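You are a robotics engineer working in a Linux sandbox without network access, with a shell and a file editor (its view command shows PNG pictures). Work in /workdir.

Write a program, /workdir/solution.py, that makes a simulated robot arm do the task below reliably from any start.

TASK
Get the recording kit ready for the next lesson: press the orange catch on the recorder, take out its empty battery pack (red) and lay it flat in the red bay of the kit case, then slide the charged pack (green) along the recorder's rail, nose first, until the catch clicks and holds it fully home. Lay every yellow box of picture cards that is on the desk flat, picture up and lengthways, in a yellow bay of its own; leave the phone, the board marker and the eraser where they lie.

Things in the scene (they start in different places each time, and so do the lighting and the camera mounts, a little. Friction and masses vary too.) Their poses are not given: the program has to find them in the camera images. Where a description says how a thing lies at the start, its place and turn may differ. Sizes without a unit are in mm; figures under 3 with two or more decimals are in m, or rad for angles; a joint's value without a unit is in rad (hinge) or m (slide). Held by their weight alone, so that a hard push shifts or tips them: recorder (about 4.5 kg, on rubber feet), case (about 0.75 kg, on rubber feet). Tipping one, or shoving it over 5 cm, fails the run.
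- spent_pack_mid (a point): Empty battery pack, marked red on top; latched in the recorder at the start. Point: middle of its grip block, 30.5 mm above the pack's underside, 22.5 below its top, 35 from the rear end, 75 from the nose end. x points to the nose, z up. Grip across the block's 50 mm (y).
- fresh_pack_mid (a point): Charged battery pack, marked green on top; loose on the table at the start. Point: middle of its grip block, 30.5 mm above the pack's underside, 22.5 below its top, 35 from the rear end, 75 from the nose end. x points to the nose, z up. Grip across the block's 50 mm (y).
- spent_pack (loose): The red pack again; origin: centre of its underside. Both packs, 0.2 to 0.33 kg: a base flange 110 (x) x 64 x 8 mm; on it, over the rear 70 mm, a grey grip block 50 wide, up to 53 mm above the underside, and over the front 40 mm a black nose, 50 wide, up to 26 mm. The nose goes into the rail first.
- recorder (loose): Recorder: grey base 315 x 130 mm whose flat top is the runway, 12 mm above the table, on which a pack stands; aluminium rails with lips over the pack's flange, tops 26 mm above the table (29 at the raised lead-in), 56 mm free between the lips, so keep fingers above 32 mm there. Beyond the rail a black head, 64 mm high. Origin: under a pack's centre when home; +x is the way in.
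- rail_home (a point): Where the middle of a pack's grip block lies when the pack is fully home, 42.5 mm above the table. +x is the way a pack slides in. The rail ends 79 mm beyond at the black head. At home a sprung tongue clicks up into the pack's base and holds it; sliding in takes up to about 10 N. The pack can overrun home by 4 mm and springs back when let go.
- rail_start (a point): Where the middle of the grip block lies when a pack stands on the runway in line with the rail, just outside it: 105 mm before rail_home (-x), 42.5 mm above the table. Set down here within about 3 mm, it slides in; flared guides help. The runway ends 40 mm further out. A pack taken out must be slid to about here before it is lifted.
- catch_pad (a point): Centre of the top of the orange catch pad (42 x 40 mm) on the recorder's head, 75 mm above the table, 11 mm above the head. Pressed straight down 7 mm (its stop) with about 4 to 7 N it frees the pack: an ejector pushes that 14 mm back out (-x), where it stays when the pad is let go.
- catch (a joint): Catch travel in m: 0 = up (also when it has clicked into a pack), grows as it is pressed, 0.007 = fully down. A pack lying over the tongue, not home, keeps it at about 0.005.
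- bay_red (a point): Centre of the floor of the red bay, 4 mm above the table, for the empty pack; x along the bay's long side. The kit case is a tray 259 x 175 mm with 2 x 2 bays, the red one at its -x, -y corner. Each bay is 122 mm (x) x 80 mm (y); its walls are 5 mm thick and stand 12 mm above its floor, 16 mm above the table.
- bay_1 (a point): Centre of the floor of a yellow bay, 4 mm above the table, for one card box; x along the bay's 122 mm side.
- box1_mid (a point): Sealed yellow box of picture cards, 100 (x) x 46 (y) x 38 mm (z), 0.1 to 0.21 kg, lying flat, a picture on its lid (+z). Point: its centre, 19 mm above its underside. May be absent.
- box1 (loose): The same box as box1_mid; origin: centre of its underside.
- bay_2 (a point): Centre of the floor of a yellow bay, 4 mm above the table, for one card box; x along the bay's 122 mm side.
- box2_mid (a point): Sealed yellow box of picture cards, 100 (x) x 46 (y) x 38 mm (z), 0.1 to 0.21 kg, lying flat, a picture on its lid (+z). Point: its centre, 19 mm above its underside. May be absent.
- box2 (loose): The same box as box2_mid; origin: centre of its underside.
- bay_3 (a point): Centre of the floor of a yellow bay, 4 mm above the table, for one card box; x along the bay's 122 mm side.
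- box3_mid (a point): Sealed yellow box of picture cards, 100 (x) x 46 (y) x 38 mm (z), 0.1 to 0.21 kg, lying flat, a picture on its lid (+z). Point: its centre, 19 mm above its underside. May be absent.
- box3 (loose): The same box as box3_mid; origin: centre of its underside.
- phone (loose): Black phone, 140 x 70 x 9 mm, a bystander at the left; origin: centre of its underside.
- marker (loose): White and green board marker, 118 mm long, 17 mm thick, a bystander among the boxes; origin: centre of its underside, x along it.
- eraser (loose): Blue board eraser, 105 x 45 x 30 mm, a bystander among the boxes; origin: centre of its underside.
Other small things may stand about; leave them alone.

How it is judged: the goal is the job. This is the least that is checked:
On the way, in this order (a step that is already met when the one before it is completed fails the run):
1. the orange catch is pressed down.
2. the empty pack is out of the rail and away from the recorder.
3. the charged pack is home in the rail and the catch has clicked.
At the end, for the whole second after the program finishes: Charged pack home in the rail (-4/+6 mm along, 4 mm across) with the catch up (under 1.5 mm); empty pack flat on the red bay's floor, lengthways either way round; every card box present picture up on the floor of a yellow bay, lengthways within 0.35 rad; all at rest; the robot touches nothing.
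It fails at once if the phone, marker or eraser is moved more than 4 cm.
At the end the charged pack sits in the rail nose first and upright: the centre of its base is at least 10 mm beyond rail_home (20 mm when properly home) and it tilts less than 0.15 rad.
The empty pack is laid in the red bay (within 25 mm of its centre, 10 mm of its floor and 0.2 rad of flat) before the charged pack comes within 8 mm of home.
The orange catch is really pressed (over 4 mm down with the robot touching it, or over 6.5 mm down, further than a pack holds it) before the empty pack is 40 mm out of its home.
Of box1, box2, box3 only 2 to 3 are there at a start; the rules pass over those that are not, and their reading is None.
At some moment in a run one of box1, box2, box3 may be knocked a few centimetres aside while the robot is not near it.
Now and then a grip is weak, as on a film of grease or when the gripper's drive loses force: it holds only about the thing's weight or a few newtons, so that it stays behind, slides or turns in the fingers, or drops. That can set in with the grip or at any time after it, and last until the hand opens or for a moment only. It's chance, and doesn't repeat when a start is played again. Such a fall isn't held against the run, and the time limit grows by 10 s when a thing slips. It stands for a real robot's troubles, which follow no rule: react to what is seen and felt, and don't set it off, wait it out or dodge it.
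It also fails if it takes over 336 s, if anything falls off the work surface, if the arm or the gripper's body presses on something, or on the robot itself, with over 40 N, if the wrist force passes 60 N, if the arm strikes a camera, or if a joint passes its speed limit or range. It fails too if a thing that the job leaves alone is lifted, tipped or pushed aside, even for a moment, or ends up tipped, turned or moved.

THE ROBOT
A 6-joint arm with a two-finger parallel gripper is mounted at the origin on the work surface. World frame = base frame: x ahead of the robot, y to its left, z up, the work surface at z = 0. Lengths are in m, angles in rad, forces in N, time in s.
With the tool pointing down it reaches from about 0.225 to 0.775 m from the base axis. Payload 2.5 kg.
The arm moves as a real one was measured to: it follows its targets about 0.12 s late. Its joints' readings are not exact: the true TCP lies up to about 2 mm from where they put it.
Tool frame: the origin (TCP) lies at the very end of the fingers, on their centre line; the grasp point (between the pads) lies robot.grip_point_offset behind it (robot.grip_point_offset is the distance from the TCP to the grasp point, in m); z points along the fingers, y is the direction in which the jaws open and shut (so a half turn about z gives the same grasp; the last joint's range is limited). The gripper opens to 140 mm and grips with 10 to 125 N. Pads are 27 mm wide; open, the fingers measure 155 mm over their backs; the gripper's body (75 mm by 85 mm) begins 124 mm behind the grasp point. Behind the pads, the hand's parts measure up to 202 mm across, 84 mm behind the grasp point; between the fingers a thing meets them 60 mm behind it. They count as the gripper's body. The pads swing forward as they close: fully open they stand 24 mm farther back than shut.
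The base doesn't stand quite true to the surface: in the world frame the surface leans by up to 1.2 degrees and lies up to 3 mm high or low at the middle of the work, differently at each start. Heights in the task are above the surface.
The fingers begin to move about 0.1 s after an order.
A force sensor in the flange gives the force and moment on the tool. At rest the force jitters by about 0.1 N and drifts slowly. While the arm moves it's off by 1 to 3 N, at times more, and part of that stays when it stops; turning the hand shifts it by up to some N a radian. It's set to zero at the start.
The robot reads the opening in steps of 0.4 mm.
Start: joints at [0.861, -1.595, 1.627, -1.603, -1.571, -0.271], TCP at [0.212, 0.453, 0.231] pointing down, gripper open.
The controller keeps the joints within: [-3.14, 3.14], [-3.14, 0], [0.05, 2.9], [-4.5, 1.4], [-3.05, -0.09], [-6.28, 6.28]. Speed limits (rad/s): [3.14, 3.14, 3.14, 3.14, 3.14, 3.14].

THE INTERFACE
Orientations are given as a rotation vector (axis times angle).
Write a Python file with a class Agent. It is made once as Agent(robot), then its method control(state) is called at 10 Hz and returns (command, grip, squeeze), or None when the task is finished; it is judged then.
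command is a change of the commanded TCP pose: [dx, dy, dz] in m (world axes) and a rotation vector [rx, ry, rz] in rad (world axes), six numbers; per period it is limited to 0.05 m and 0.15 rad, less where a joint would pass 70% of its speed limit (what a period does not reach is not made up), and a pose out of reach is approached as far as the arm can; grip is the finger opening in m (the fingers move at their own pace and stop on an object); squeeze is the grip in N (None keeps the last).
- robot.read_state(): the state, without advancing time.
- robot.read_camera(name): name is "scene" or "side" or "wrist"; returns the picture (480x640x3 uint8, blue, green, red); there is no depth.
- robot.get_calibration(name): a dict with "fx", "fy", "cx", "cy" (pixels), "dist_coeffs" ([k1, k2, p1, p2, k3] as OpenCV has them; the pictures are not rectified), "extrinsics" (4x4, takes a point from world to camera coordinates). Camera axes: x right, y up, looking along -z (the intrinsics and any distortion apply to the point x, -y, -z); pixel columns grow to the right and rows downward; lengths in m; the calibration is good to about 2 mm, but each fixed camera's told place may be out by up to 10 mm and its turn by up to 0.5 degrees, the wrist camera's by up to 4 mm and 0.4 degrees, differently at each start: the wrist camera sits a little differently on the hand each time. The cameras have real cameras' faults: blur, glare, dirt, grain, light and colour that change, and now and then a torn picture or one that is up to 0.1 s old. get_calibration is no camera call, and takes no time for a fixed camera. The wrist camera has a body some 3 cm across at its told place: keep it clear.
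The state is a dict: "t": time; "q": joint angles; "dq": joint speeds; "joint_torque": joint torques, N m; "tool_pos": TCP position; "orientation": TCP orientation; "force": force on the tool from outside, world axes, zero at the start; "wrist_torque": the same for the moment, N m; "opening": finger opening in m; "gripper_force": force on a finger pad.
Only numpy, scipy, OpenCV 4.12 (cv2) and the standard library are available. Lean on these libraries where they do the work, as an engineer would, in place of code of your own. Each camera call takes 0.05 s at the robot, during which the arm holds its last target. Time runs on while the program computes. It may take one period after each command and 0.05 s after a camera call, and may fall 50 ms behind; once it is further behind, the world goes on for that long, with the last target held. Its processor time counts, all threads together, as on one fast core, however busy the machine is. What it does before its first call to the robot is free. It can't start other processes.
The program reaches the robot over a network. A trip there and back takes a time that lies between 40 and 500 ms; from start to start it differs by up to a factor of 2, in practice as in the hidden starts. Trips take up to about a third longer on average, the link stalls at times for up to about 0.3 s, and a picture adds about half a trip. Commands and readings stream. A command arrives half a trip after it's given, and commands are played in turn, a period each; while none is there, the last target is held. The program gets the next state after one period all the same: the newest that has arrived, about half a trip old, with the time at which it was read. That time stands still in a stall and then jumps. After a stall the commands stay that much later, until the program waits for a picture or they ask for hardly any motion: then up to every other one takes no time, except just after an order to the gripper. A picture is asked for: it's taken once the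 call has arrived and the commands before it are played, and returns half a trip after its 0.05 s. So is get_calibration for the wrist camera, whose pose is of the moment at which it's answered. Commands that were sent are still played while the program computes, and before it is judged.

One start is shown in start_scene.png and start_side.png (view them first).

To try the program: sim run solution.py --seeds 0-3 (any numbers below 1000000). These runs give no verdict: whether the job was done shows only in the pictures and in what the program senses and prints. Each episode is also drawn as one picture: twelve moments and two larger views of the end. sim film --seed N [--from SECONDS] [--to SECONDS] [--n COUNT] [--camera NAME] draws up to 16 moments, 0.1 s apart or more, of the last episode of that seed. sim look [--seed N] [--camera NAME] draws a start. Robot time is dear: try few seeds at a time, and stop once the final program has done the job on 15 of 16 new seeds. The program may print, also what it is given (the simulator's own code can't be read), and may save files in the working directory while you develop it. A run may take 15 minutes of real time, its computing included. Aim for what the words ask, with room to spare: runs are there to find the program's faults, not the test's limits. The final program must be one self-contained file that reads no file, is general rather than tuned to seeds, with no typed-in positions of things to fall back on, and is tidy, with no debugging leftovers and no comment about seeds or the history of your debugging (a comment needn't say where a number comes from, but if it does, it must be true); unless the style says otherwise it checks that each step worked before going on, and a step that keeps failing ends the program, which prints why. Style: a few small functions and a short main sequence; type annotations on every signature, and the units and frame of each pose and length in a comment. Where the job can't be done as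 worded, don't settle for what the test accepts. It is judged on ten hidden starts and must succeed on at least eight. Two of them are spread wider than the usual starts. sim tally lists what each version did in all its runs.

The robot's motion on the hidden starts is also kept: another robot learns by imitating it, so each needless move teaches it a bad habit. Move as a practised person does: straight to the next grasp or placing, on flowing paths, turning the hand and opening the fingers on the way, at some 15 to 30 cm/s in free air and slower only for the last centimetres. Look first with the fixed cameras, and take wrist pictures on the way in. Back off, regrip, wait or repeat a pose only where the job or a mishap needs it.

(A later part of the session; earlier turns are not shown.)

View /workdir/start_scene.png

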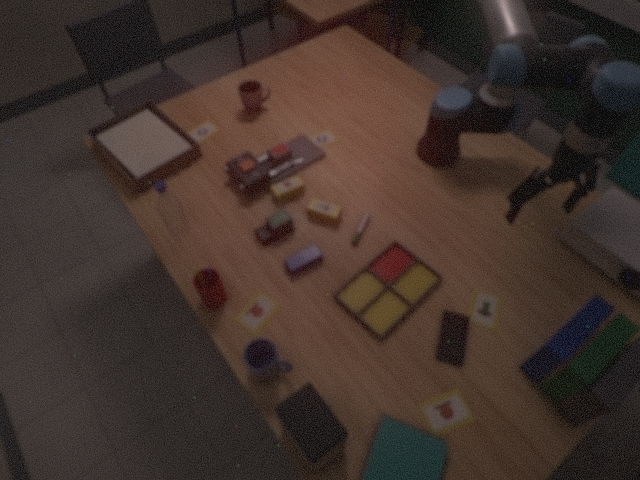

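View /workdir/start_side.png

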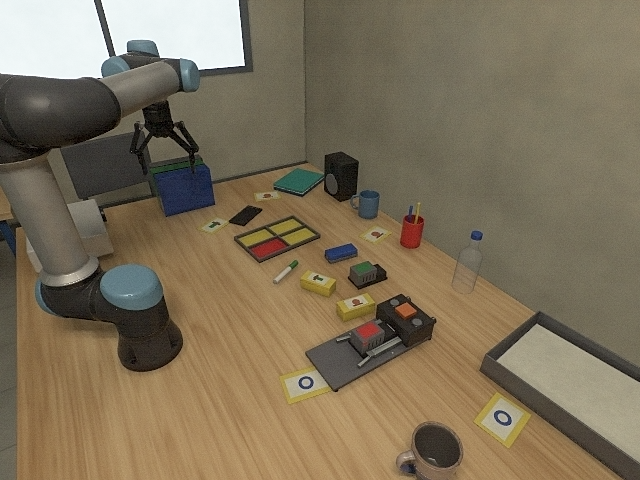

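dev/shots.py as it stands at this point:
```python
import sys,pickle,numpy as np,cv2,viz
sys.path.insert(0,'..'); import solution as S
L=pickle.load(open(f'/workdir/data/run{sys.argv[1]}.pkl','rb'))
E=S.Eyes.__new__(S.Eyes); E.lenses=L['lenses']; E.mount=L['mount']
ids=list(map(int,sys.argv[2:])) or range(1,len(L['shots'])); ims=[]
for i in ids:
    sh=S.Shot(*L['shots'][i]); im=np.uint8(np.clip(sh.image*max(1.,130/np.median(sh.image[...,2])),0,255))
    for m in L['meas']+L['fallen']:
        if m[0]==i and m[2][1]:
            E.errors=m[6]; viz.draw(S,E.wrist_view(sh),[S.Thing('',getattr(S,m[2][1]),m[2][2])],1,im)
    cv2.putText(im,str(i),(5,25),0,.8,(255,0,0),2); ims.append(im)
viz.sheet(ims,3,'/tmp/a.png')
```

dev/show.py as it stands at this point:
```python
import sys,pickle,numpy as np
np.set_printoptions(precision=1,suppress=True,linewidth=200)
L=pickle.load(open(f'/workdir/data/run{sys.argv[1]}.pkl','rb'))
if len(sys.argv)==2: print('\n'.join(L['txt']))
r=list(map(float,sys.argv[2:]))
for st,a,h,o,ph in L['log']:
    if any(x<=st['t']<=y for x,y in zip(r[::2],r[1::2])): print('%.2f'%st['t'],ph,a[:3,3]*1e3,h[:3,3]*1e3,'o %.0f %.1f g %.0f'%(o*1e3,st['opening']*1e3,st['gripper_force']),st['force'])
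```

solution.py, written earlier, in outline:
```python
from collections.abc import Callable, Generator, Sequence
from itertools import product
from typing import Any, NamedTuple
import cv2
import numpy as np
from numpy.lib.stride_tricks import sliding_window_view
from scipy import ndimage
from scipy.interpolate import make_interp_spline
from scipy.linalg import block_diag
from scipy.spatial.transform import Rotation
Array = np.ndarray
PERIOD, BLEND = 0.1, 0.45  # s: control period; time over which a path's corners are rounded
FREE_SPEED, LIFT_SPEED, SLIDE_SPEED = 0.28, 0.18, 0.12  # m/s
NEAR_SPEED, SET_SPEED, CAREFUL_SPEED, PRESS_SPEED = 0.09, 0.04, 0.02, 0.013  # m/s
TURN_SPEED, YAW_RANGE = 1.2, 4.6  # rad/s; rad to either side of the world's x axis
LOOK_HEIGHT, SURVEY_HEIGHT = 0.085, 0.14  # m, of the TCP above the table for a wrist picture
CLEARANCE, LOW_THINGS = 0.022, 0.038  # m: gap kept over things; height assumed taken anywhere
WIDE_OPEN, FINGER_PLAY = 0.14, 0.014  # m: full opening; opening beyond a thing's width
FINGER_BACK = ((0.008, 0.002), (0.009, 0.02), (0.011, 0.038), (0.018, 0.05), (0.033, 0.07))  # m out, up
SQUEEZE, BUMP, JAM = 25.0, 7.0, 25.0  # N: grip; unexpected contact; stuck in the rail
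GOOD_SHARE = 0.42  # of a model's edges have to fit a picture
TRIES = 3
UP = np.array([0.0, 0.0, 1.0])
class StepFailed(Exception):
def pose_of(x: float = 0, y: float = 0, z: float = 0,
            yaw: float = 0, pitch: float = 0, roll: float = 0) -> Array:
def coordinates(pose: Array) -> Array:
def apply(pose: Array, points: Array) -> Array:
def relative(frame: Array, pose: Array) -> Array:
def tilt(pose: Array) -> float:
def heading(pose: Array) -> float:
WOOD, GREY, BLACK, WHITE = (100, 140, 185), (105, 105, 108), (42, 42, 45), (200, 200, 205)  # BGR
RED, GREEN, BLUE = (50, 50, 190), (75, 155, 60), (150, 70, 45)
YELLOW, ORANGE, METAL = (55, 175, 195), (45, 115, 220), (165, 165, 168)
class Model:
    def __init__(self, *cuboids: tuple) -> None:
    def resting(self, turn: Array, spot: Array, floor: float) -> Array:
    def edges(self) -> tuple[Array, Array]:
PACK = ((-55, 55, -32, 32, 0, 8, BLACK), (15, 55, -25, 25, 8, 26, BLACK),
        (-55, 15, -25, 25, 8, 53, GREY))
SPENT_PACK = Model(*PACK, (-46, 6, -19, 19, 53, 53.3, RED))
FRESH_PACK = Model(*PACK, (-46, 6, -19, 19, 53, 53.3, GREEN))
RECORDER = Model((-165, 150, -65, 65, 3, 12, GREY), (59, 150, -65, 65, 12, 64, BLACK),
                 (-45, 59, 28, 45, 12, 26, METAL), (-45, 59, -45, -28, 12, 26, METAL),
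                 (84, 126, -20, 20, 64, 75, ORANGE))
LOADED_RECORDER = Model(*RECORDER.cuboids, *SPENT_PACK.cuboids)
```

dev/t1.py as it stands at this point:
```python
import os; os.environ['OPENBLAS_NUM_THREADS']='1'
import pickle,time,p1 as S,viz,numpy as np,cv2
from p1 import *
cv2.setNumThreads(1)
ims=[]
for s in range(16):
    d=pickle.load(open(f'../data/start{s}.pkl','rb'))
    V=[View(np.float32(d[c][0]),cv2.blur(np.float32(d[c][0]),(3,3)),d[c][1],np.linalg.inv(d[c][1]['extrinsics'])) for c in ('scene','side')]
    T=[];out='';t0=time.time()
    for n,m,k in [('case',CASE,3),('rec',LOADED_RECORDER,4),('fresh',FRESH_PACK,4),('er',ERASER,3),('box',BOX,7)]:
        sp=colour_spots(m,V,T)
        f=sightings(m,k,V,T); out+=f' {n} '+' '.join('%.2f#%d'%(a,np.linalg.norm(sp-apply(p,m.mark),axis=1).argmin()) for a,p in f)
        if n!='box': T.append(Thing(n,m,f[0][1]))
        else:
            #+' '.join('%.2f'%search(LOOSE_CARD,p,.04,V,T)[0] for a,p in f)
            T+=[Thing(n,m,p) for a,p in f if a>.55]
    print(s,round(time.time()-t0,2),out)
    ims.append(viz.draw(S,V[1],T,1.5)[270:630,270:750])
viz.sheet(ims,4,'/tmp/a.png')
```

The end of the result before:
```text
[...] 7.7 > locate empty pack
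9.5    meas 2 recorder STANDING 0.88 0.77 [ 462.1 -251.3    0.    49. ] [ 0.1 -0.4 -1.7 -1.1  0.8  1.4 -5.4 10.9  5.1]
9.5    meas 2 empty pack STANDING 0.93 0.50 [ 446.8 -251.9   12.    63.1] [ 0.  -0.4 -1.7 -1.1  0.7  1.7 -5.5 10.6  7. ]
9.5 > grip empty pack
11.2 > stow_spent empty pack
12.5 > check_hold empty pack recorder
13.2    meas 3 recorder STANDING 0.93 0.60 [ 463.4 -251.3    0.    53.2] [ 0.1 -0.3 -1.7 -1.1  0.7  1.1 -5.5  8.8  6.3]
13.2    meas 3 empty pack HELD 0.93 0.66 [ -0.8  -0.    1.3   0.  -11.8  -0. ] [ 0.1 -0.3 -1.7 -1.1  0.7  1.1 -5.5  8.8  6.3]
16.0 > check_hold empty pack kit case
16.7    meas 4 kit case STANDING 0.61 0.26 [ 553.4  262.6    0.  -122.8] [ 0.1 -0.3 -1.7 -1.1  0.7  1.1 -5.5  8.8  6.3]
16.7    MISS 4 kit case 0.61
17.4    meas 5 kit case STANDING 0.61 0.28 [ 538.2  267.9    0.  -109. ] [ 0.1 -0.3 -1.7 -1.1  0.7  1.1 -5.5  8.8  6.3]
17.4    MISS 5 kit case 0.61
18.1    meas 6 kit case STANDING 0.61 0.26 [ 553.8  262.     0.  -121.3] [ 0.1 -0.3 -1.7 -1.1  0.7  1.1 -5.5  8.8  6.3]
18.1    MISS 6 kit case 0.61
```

```bash
cd /workdir/dev; python3 shots.py 3; cp /tmp/a.png /tmp/b.png; python3 shots.py 2 3 4 5 6 7 8 9 10 11; python3 show.py 3 6.8 8.3; python3 show.py 2 15.2 16.2 23.5 26.4 33.9 34.5 40.7 41.4
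```

View /tmp/a.png

View /tmp/b.png

```text
6.82 eject [ 566.6 -247.    76.4] [ 555.9 -248.    97.1] o 0 0.0 g 0 [ 1.  -1.6 -0.7]
6.92 eject [ 566.6 -247.    75.1] [ 563.5 -247.2   87.1] o 0 0.0 g 0 [ 1.2 -1.3 -1.1]
7.00 eject [ 566.6 -247.    73.8] [ 565.7 -247.    82.4] o 0 0.0 g 0 [ 0.6 -1.6 -0.5]
7.10 eject [ 566.6 -247.    72.5] [ 566.4 -247.    79.8] o 0 0.0 g 0 [ 0.2 -1.6 -0.4]
7.20 eject [ 566.6 -247.    72.4] [ 566.6 -247.    78.2] o 0 0.0 g 1 [ 0.2 -1.2  2.2]
7.30 eject [ 566.6 -247.    72.1] [ 566.7 -247.    77.1] o 0 0.0 g 2 [-1.  -0.7  2.6]
7.42 eject [ 566.6 -247.    71.6] [ 566.7 -247.    75.6] o 0 -0.0 g 2 [-1.1 -0.4  2.7]
7.50 eject [ 566.6 -247.    71.3] [ 566.8 -247.    74.6] o 0 -0.0 g 2 [-0.5 -0.7  3. ]
7.59 eject [ 566.6 -247.    71.2] [ 566.8 -247.    73.5] o 0 -0.0 g 2 [-0.4 -1.   3.3]
7.71 locate [ 566.6 -247.    71.5] [ 566.8 -247.    72.9] o 0 0.0 g 1 [ 0.2 -0.9  1.5]
7.82 locate [ 566.6 -247.    75.2] [ 566.8 -247.    72.5] o 0 0.0 g 2 [ 0.  -0.7  3.1]
7.90 locate [ 564.  -247.1   84.5] [ 566.8 -247.    72.2] o 0 0.0 g 2 [-0.2 -0.7  3.1]
8.01 locate [ 552.2 -247.6   93.5] [ 566.8 -247.    71.8] o 0 0.0 g 2 [ 0.  -0.7  3. ]
8.12 locate [ 529.4 -248.7   96.8] [ 566.9 -247.    71.6] o 78 0.0 g 2 [ 0.  -0.9  3.1]
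8.19 locate [ 501.8 -249.9   97. ] [ 566.8 -247.    71.7] o 78 0.0 g 2 [ 0.1 -1.2  2.8]
15.25 lay [ 464.8 -366.1   30.3] [ 464.7 -365.    47.8] o 38 49.2 g 29 [-1.6 -0.6 -3.5]
15.34 lay [ 464.8 -366.1   29.2] [ 464.6 -365.6   41.7] o 38 49.2 g 29 [-1.1 -0.6 -2.2]
15.46 lay [ 464.8 -366.1   29. ] [ 464.7 -365.9   36.5] o 38 49.2 g 29 [-1.6 -0.8 -1.9]
15.56 release [ 464.8 -366.1   29. ] [ 464.7 -365.9   32.8] o 64 49.2 g 29 [-1.9 -0.8 -2.2]
15.65 release [ 464.8 -366.1   29. ] [ 464.6 -365.9   30.5] o 64 49.2 g 29 [-1.2 -0.6 -2.6]
15.75 release [ 464.8 -366.1   29. ] [ 464.7 -366.    29.3] o 64 49.2 g 29 [-2.3 -0.5  0.4]
15.83 locate [ 464.8 -366.1   29.3] [ 464.8 -366.    29.1] o 64 49.2 g 29 [-2.2 -0.3  1.5]
15.95 locate [ 464.8 -366.1   33. ] [ 464.8 -366.1   29. ] o 64 63.8 g 0 [-1.5 -0.8  0.2]
16.05 locate [ 464.8 -366.1   43.9] [ 464.8 -366.1   29. ] o 64 64.2 g 0 [-1.6 -0.7  0.4]
16.16 locate [ 464.8 -365.1   59.9] [ 464.8 -366.    29.1] o 64 64.2 g 0 [-1.6 -0.6  0.3]
23.55 insert_fresh [441.2 287.1  41. ] [438.8 287.3  58.9] o 38 48.9 g 26 [-1.  -1.1 -2.6]
23.65 insert_fresh [444.5 286.4  40.2] [438.9 287.4  51.5] o 38 48.9 g 26 [-0.8 -0.8 -2.3]
23.74 insert_fresh [448.3 285.6  40. ] [439.  287.4  47. ] o 38 48.9 g 26 [-1.2 -0.8 -1.9]
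23.85 insert_fresh [452.3 284.8  39.9] [439.8 287.3  43.2] o 38 48.9 g 26 [-1.1 -1.5 -1.4]
23.95 insert_fresh [456.2 284.   39.8] [441.8 286.9  41.2] o 38 48.9 g 26 [-2.9 -0.8  3.7]
24.04 insert_fresh [460.1 283.2  39.6] [445.  286.5  40.8] o 38 48.9 g 27 [-3.8 -1.   6.2]
24.14 insert_fresh [464.8 282.2  39.5] [448.8 285.8  40.6] o 38 48.9 g 27 [-2.9 -0.5  7.8]
24.24 insert_fresh [472.2 280.7  39.4] [452.7 285.   40.5] o 38 48.9 g 27 [-3.4 -0.6  7.3]
24.35 insert_fresh [482.6 278.6  39.4] [457.  284.2  40.3] o 38 48.9 g 27 [-4.  -1.5  7.5]
24.44 insert_fresh [494.3 276.2  39.4] [460.8 283.4  40.2] o 38 48.9 g 27 [-3.6 -0.9  7.2]
24.54 insert_fresh [506.  273.8  39.4] [466.  282.3  40. ] o 38 48.9 g 27 [-3.9 -1.2  8.8]
24.65 insert_fresh [517.7 271.4  39.4] [474.4 280.6  40.1] o 38 48.9 g 27 [-3.6 -1.5  7.4]
24.75 insert_fresh [528.4 269.2  39.4] [484.7 278.6  40.1] o 38 48.9 g 27 [-4.5 -0.5  7.1]
24.84 insert_fresh [536.1 267.6  39.4] [495.1 276.4  40.1] o 38 48.9 g 27 [-3.8  0.1  7.1]
24.95 insert_fresh [541.  266.6  39.4] [507.7 273.8  40.1] o 38 48.9 g 27 [-3.2  0.1  7.4]
25.04 insert_fresh [545.  265.8  39.4] [518.2 271.6  40.1] o 38 48.9 g 27 [-4.  -0.   6.3]
25.06 insert_fresh [548.9 265.   39.4] [520.  271.3  40.1] o 38 48.9 g 27 [-4.  -0.5  6.8]
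25.25 insert_fresh [552.7 264.2  39.4] [536.2 267.9  40. ] o 38 48.9 g 27 [-2.6 -0.9  5.7]
25.35 insert_fresh [555.6 263.6  39.4] [540.5 267.   40. ] o 38 48.9 g 27 [-8.8 -0.9  8.8]
25.45 insert_fresh [556.9 263.3  39.4] [543.7 266.4  40. ] o 38 48.9 g 27 [-10.1  -0.8  10.1]
25.54 insert_fresh [557.1 263.3  39.4] [547.1 265.7  40. ] o 38 48.9 g 27 [-10.7  -1.2  11.7]
25.65 insert_fresh [557.1 263.3  39.4] [551.1 264.9  40. ] o 38 48.9 g 27 [-10.7  -0.9  11.9]
25.75 insert_fresh [557.1 263.3  39.4] [554.1 264.2  40. ] o 38 48.9 g 27 [-10.3  -1.1  10.9]
25.84 release [557.1 263.3  39.4] [555.8 263.9  39.9] o 64 48.9 g 27 [-10.1  -0.7  10.8]
25.95 release [557.1 263.3  39.4] [556.6 263.7  40. ] o 64 48.9 g 27 [-9.7 -0.7 10.7]
26.05 release [557.1 263.3  39.4] [556.8 263.7  40. ] o 64 48.9 g 27 [-9.4 -0.7 11. ]
26.15 locate [557.1 263.3  39.7] [556.8 263.7  40. ] o 64 48.9 g 27 [-9.5 -0.8 10.7]
26.25 locate [557.1 263.3  43.4] [557.1 263.4  39.6] o 64 63.4 g 0 [-1.6 -1.1  0. ]
26.35 locate [557.1 263.3  54.3] [557.1 263.3  39.4] o 64 64.2 g 0 [-1.5 -1.1 -0.1]
33.95 release [ 611.1 -299.    21. ] [ 611.  -299.    27.5] o 60 44.8 g 25 [-1.1 -2.  -1.1]
34.05 release [ 611.1 -299.    21. ] [ 611.  -299.    24.1] o 60 44.8 g 25 [-0.8 -0.7 -1. ]
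34.15 release [ 611.1 -299.    21. ] [ 611. -299.   22.] o 60 44.8 g 25 [-1.4 -0.9 -1.1]
34.24 locate [ 611.1 -299.    21.3] [ 611.  -299.    21.1] o 60 44.8 g 25 [-1.1 -1.2 -1.3]
34.33 locate [ 611.1 -299.    25. ] [ 611. -299.   21.] o 60 58.2 g 0 [-1.1 -1.   0.2]
34.43 locate [ 611.1 -299.    35.9] [ 611.1 -299.    21. ] o 60 60.1 g 0 [-0.9 -0.9  0.1]
34.47 locate [ 611.9 -296.7   50.9] [ 611.1 -299.1   21. ] o 60 60.1 g 0 [-1.1 -0.9 -0. ]
40.70 lay [ 485.1 -282.8   21. ] [ 485.  -282.7   27.2] o 34 45.1 g 25 [-1.7 -0.7 -1.8]
40.80 release [ 485.1 -282.8   21. ] [ 485.  -282.7   23.9] o 60 45.1 g 25 [-1.2 -0.2 -1.7]
40.89 release [ 485.1 -282.8   21. ] [ 485.  -282.7   22. ] o 60 45.1 g 25 [-1.5 -0.4 -1.8]
40.99 release [ 485.1 -282.8   21. ] [ 485.  -282.7   21.1] o 60 45.1 g 25 [-0.9 -0.6 -1.7]
41.10 locate [ 485.1 -282.8   21.3] [ 485.  -282.7   20.9] o 60 47.4 g 0 [-1.6 -0.4 -0.6]
41.20 locate [ 485.1 -282.8   25. ] [ 485.1 -282.8   21. ] o 60 60.1 g 0 [-1.2 -0.9 -0. ]
41.30 locate [ 485.1 -282.8   35.9] [ 485.1 -282.8   21. ] o 60 60.1 g 0 [-1.1 -0.9  0.1]
41.39 locate [ 485.2 -282.6   52.4] [ 485.1 -282.8   21.1] o 60 60.1 g 0 [-1.1 -0.8 -0.1]
```

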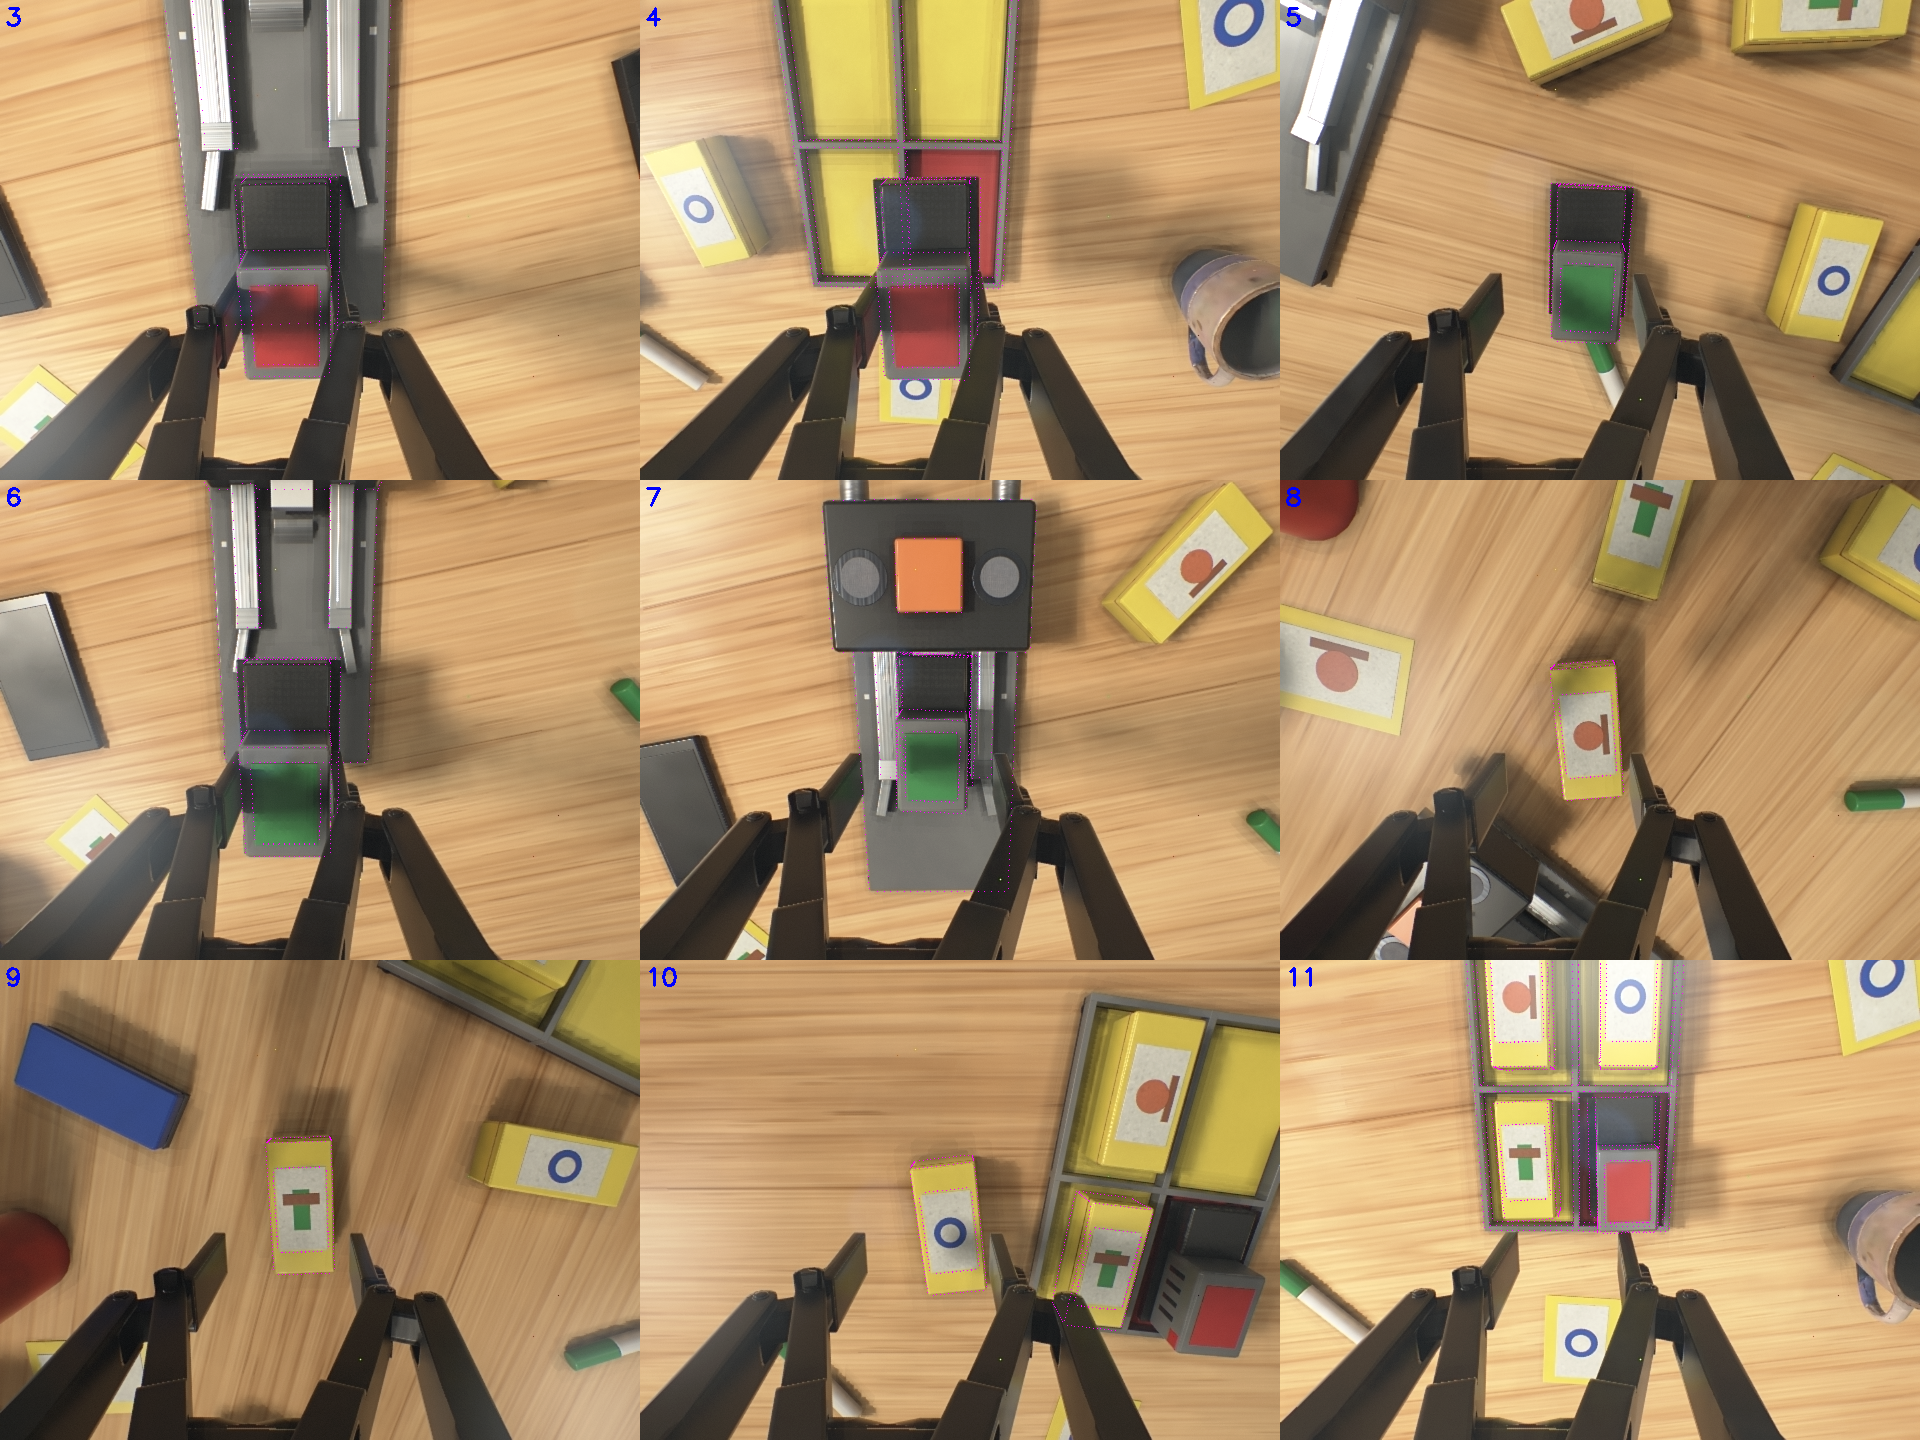

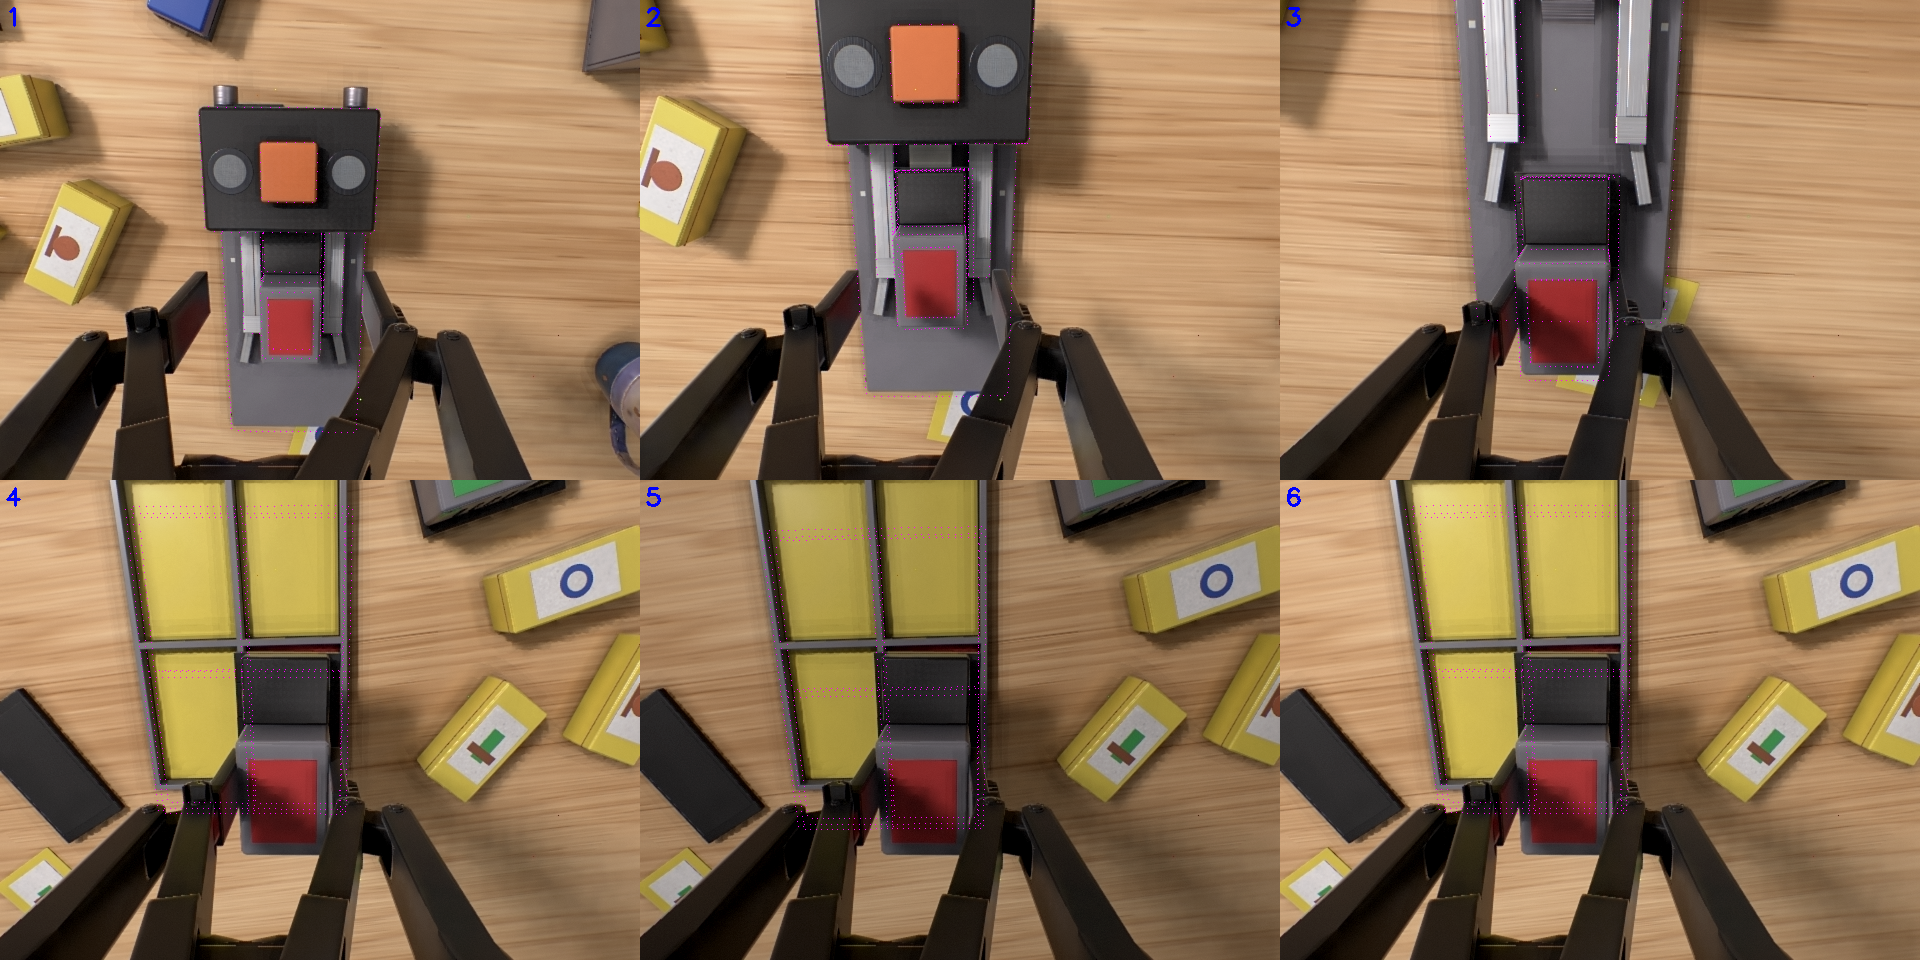

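```bash
cd /workdir/dev; cat > lib.py <<'E'
import os; os.environ['OPENBLAS_NUM_THREADS']='1'
import sys,pickle,numpy as np,cv2,viz,time,glob
sys.path.insert(0,'..'); sys.dont_write_bytecode=True; import solution as S
from solution import *
np.set_printoptions(precision=1,suppress=True,linewidth=200)
def load(s):
    L=pickle.load(open(f'/workdir/data/run{s}.pkl','rb'))
    class R:
        def get_calibration(s,n): return L['lenses'][n]
    E=Eyes(R(),L['shots'][0][1]); E.mount=L['mount']; return L,E
def th(x): return Thing(x[0],getattr(S,x[1]),x[2].copy())
def zoom(E,sh,t,o,Z=3,W=640):
    v=E.wrist_view(sh); P,N,C=visible_edges(t,v,o)[:3]; px=project(v.lens,apply(relative(v.camera,t.pose),P)); off=edge_offsets(v.image,px,N,C,4)
    c=(px.min(0)+px.max(0))/2; M=np.array([[Z,0,W/2-Z*c[0]],[0,Z,320-Z*c[1]]]); im=cv2.warpAffine(sh.image,M,(W,640),flags=cv2.INTER_CUBIC)
    for u,n,f in zip(px,N,off):
        a=tuple(np.round(M@[*u,1]).astype(int)); cv2.circle(im,a,1,(255,0,255),-1)
        if np.isfinite(f): cv2.line(im,a,tuple(np.round(M@[*(u+n*f),1]).astype(int)),(255,255,0))
    return im
E
python3 - <<'E'
from lib import *
L,E=load(2); ims=[]
for k in (1,3,5,7,12,13,15,21):
    m=L['meas'][k]; E.errors=m[6]; ims.append(zoom(E,Shot(*L['shots'][m[0]]),th(m[2]),[th(o) for o in m[3]],3 if k>1 else 1.8,480))
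viz.sheet(ims,4,'/tmp/a.png')
E
```

View /tmp/a.png

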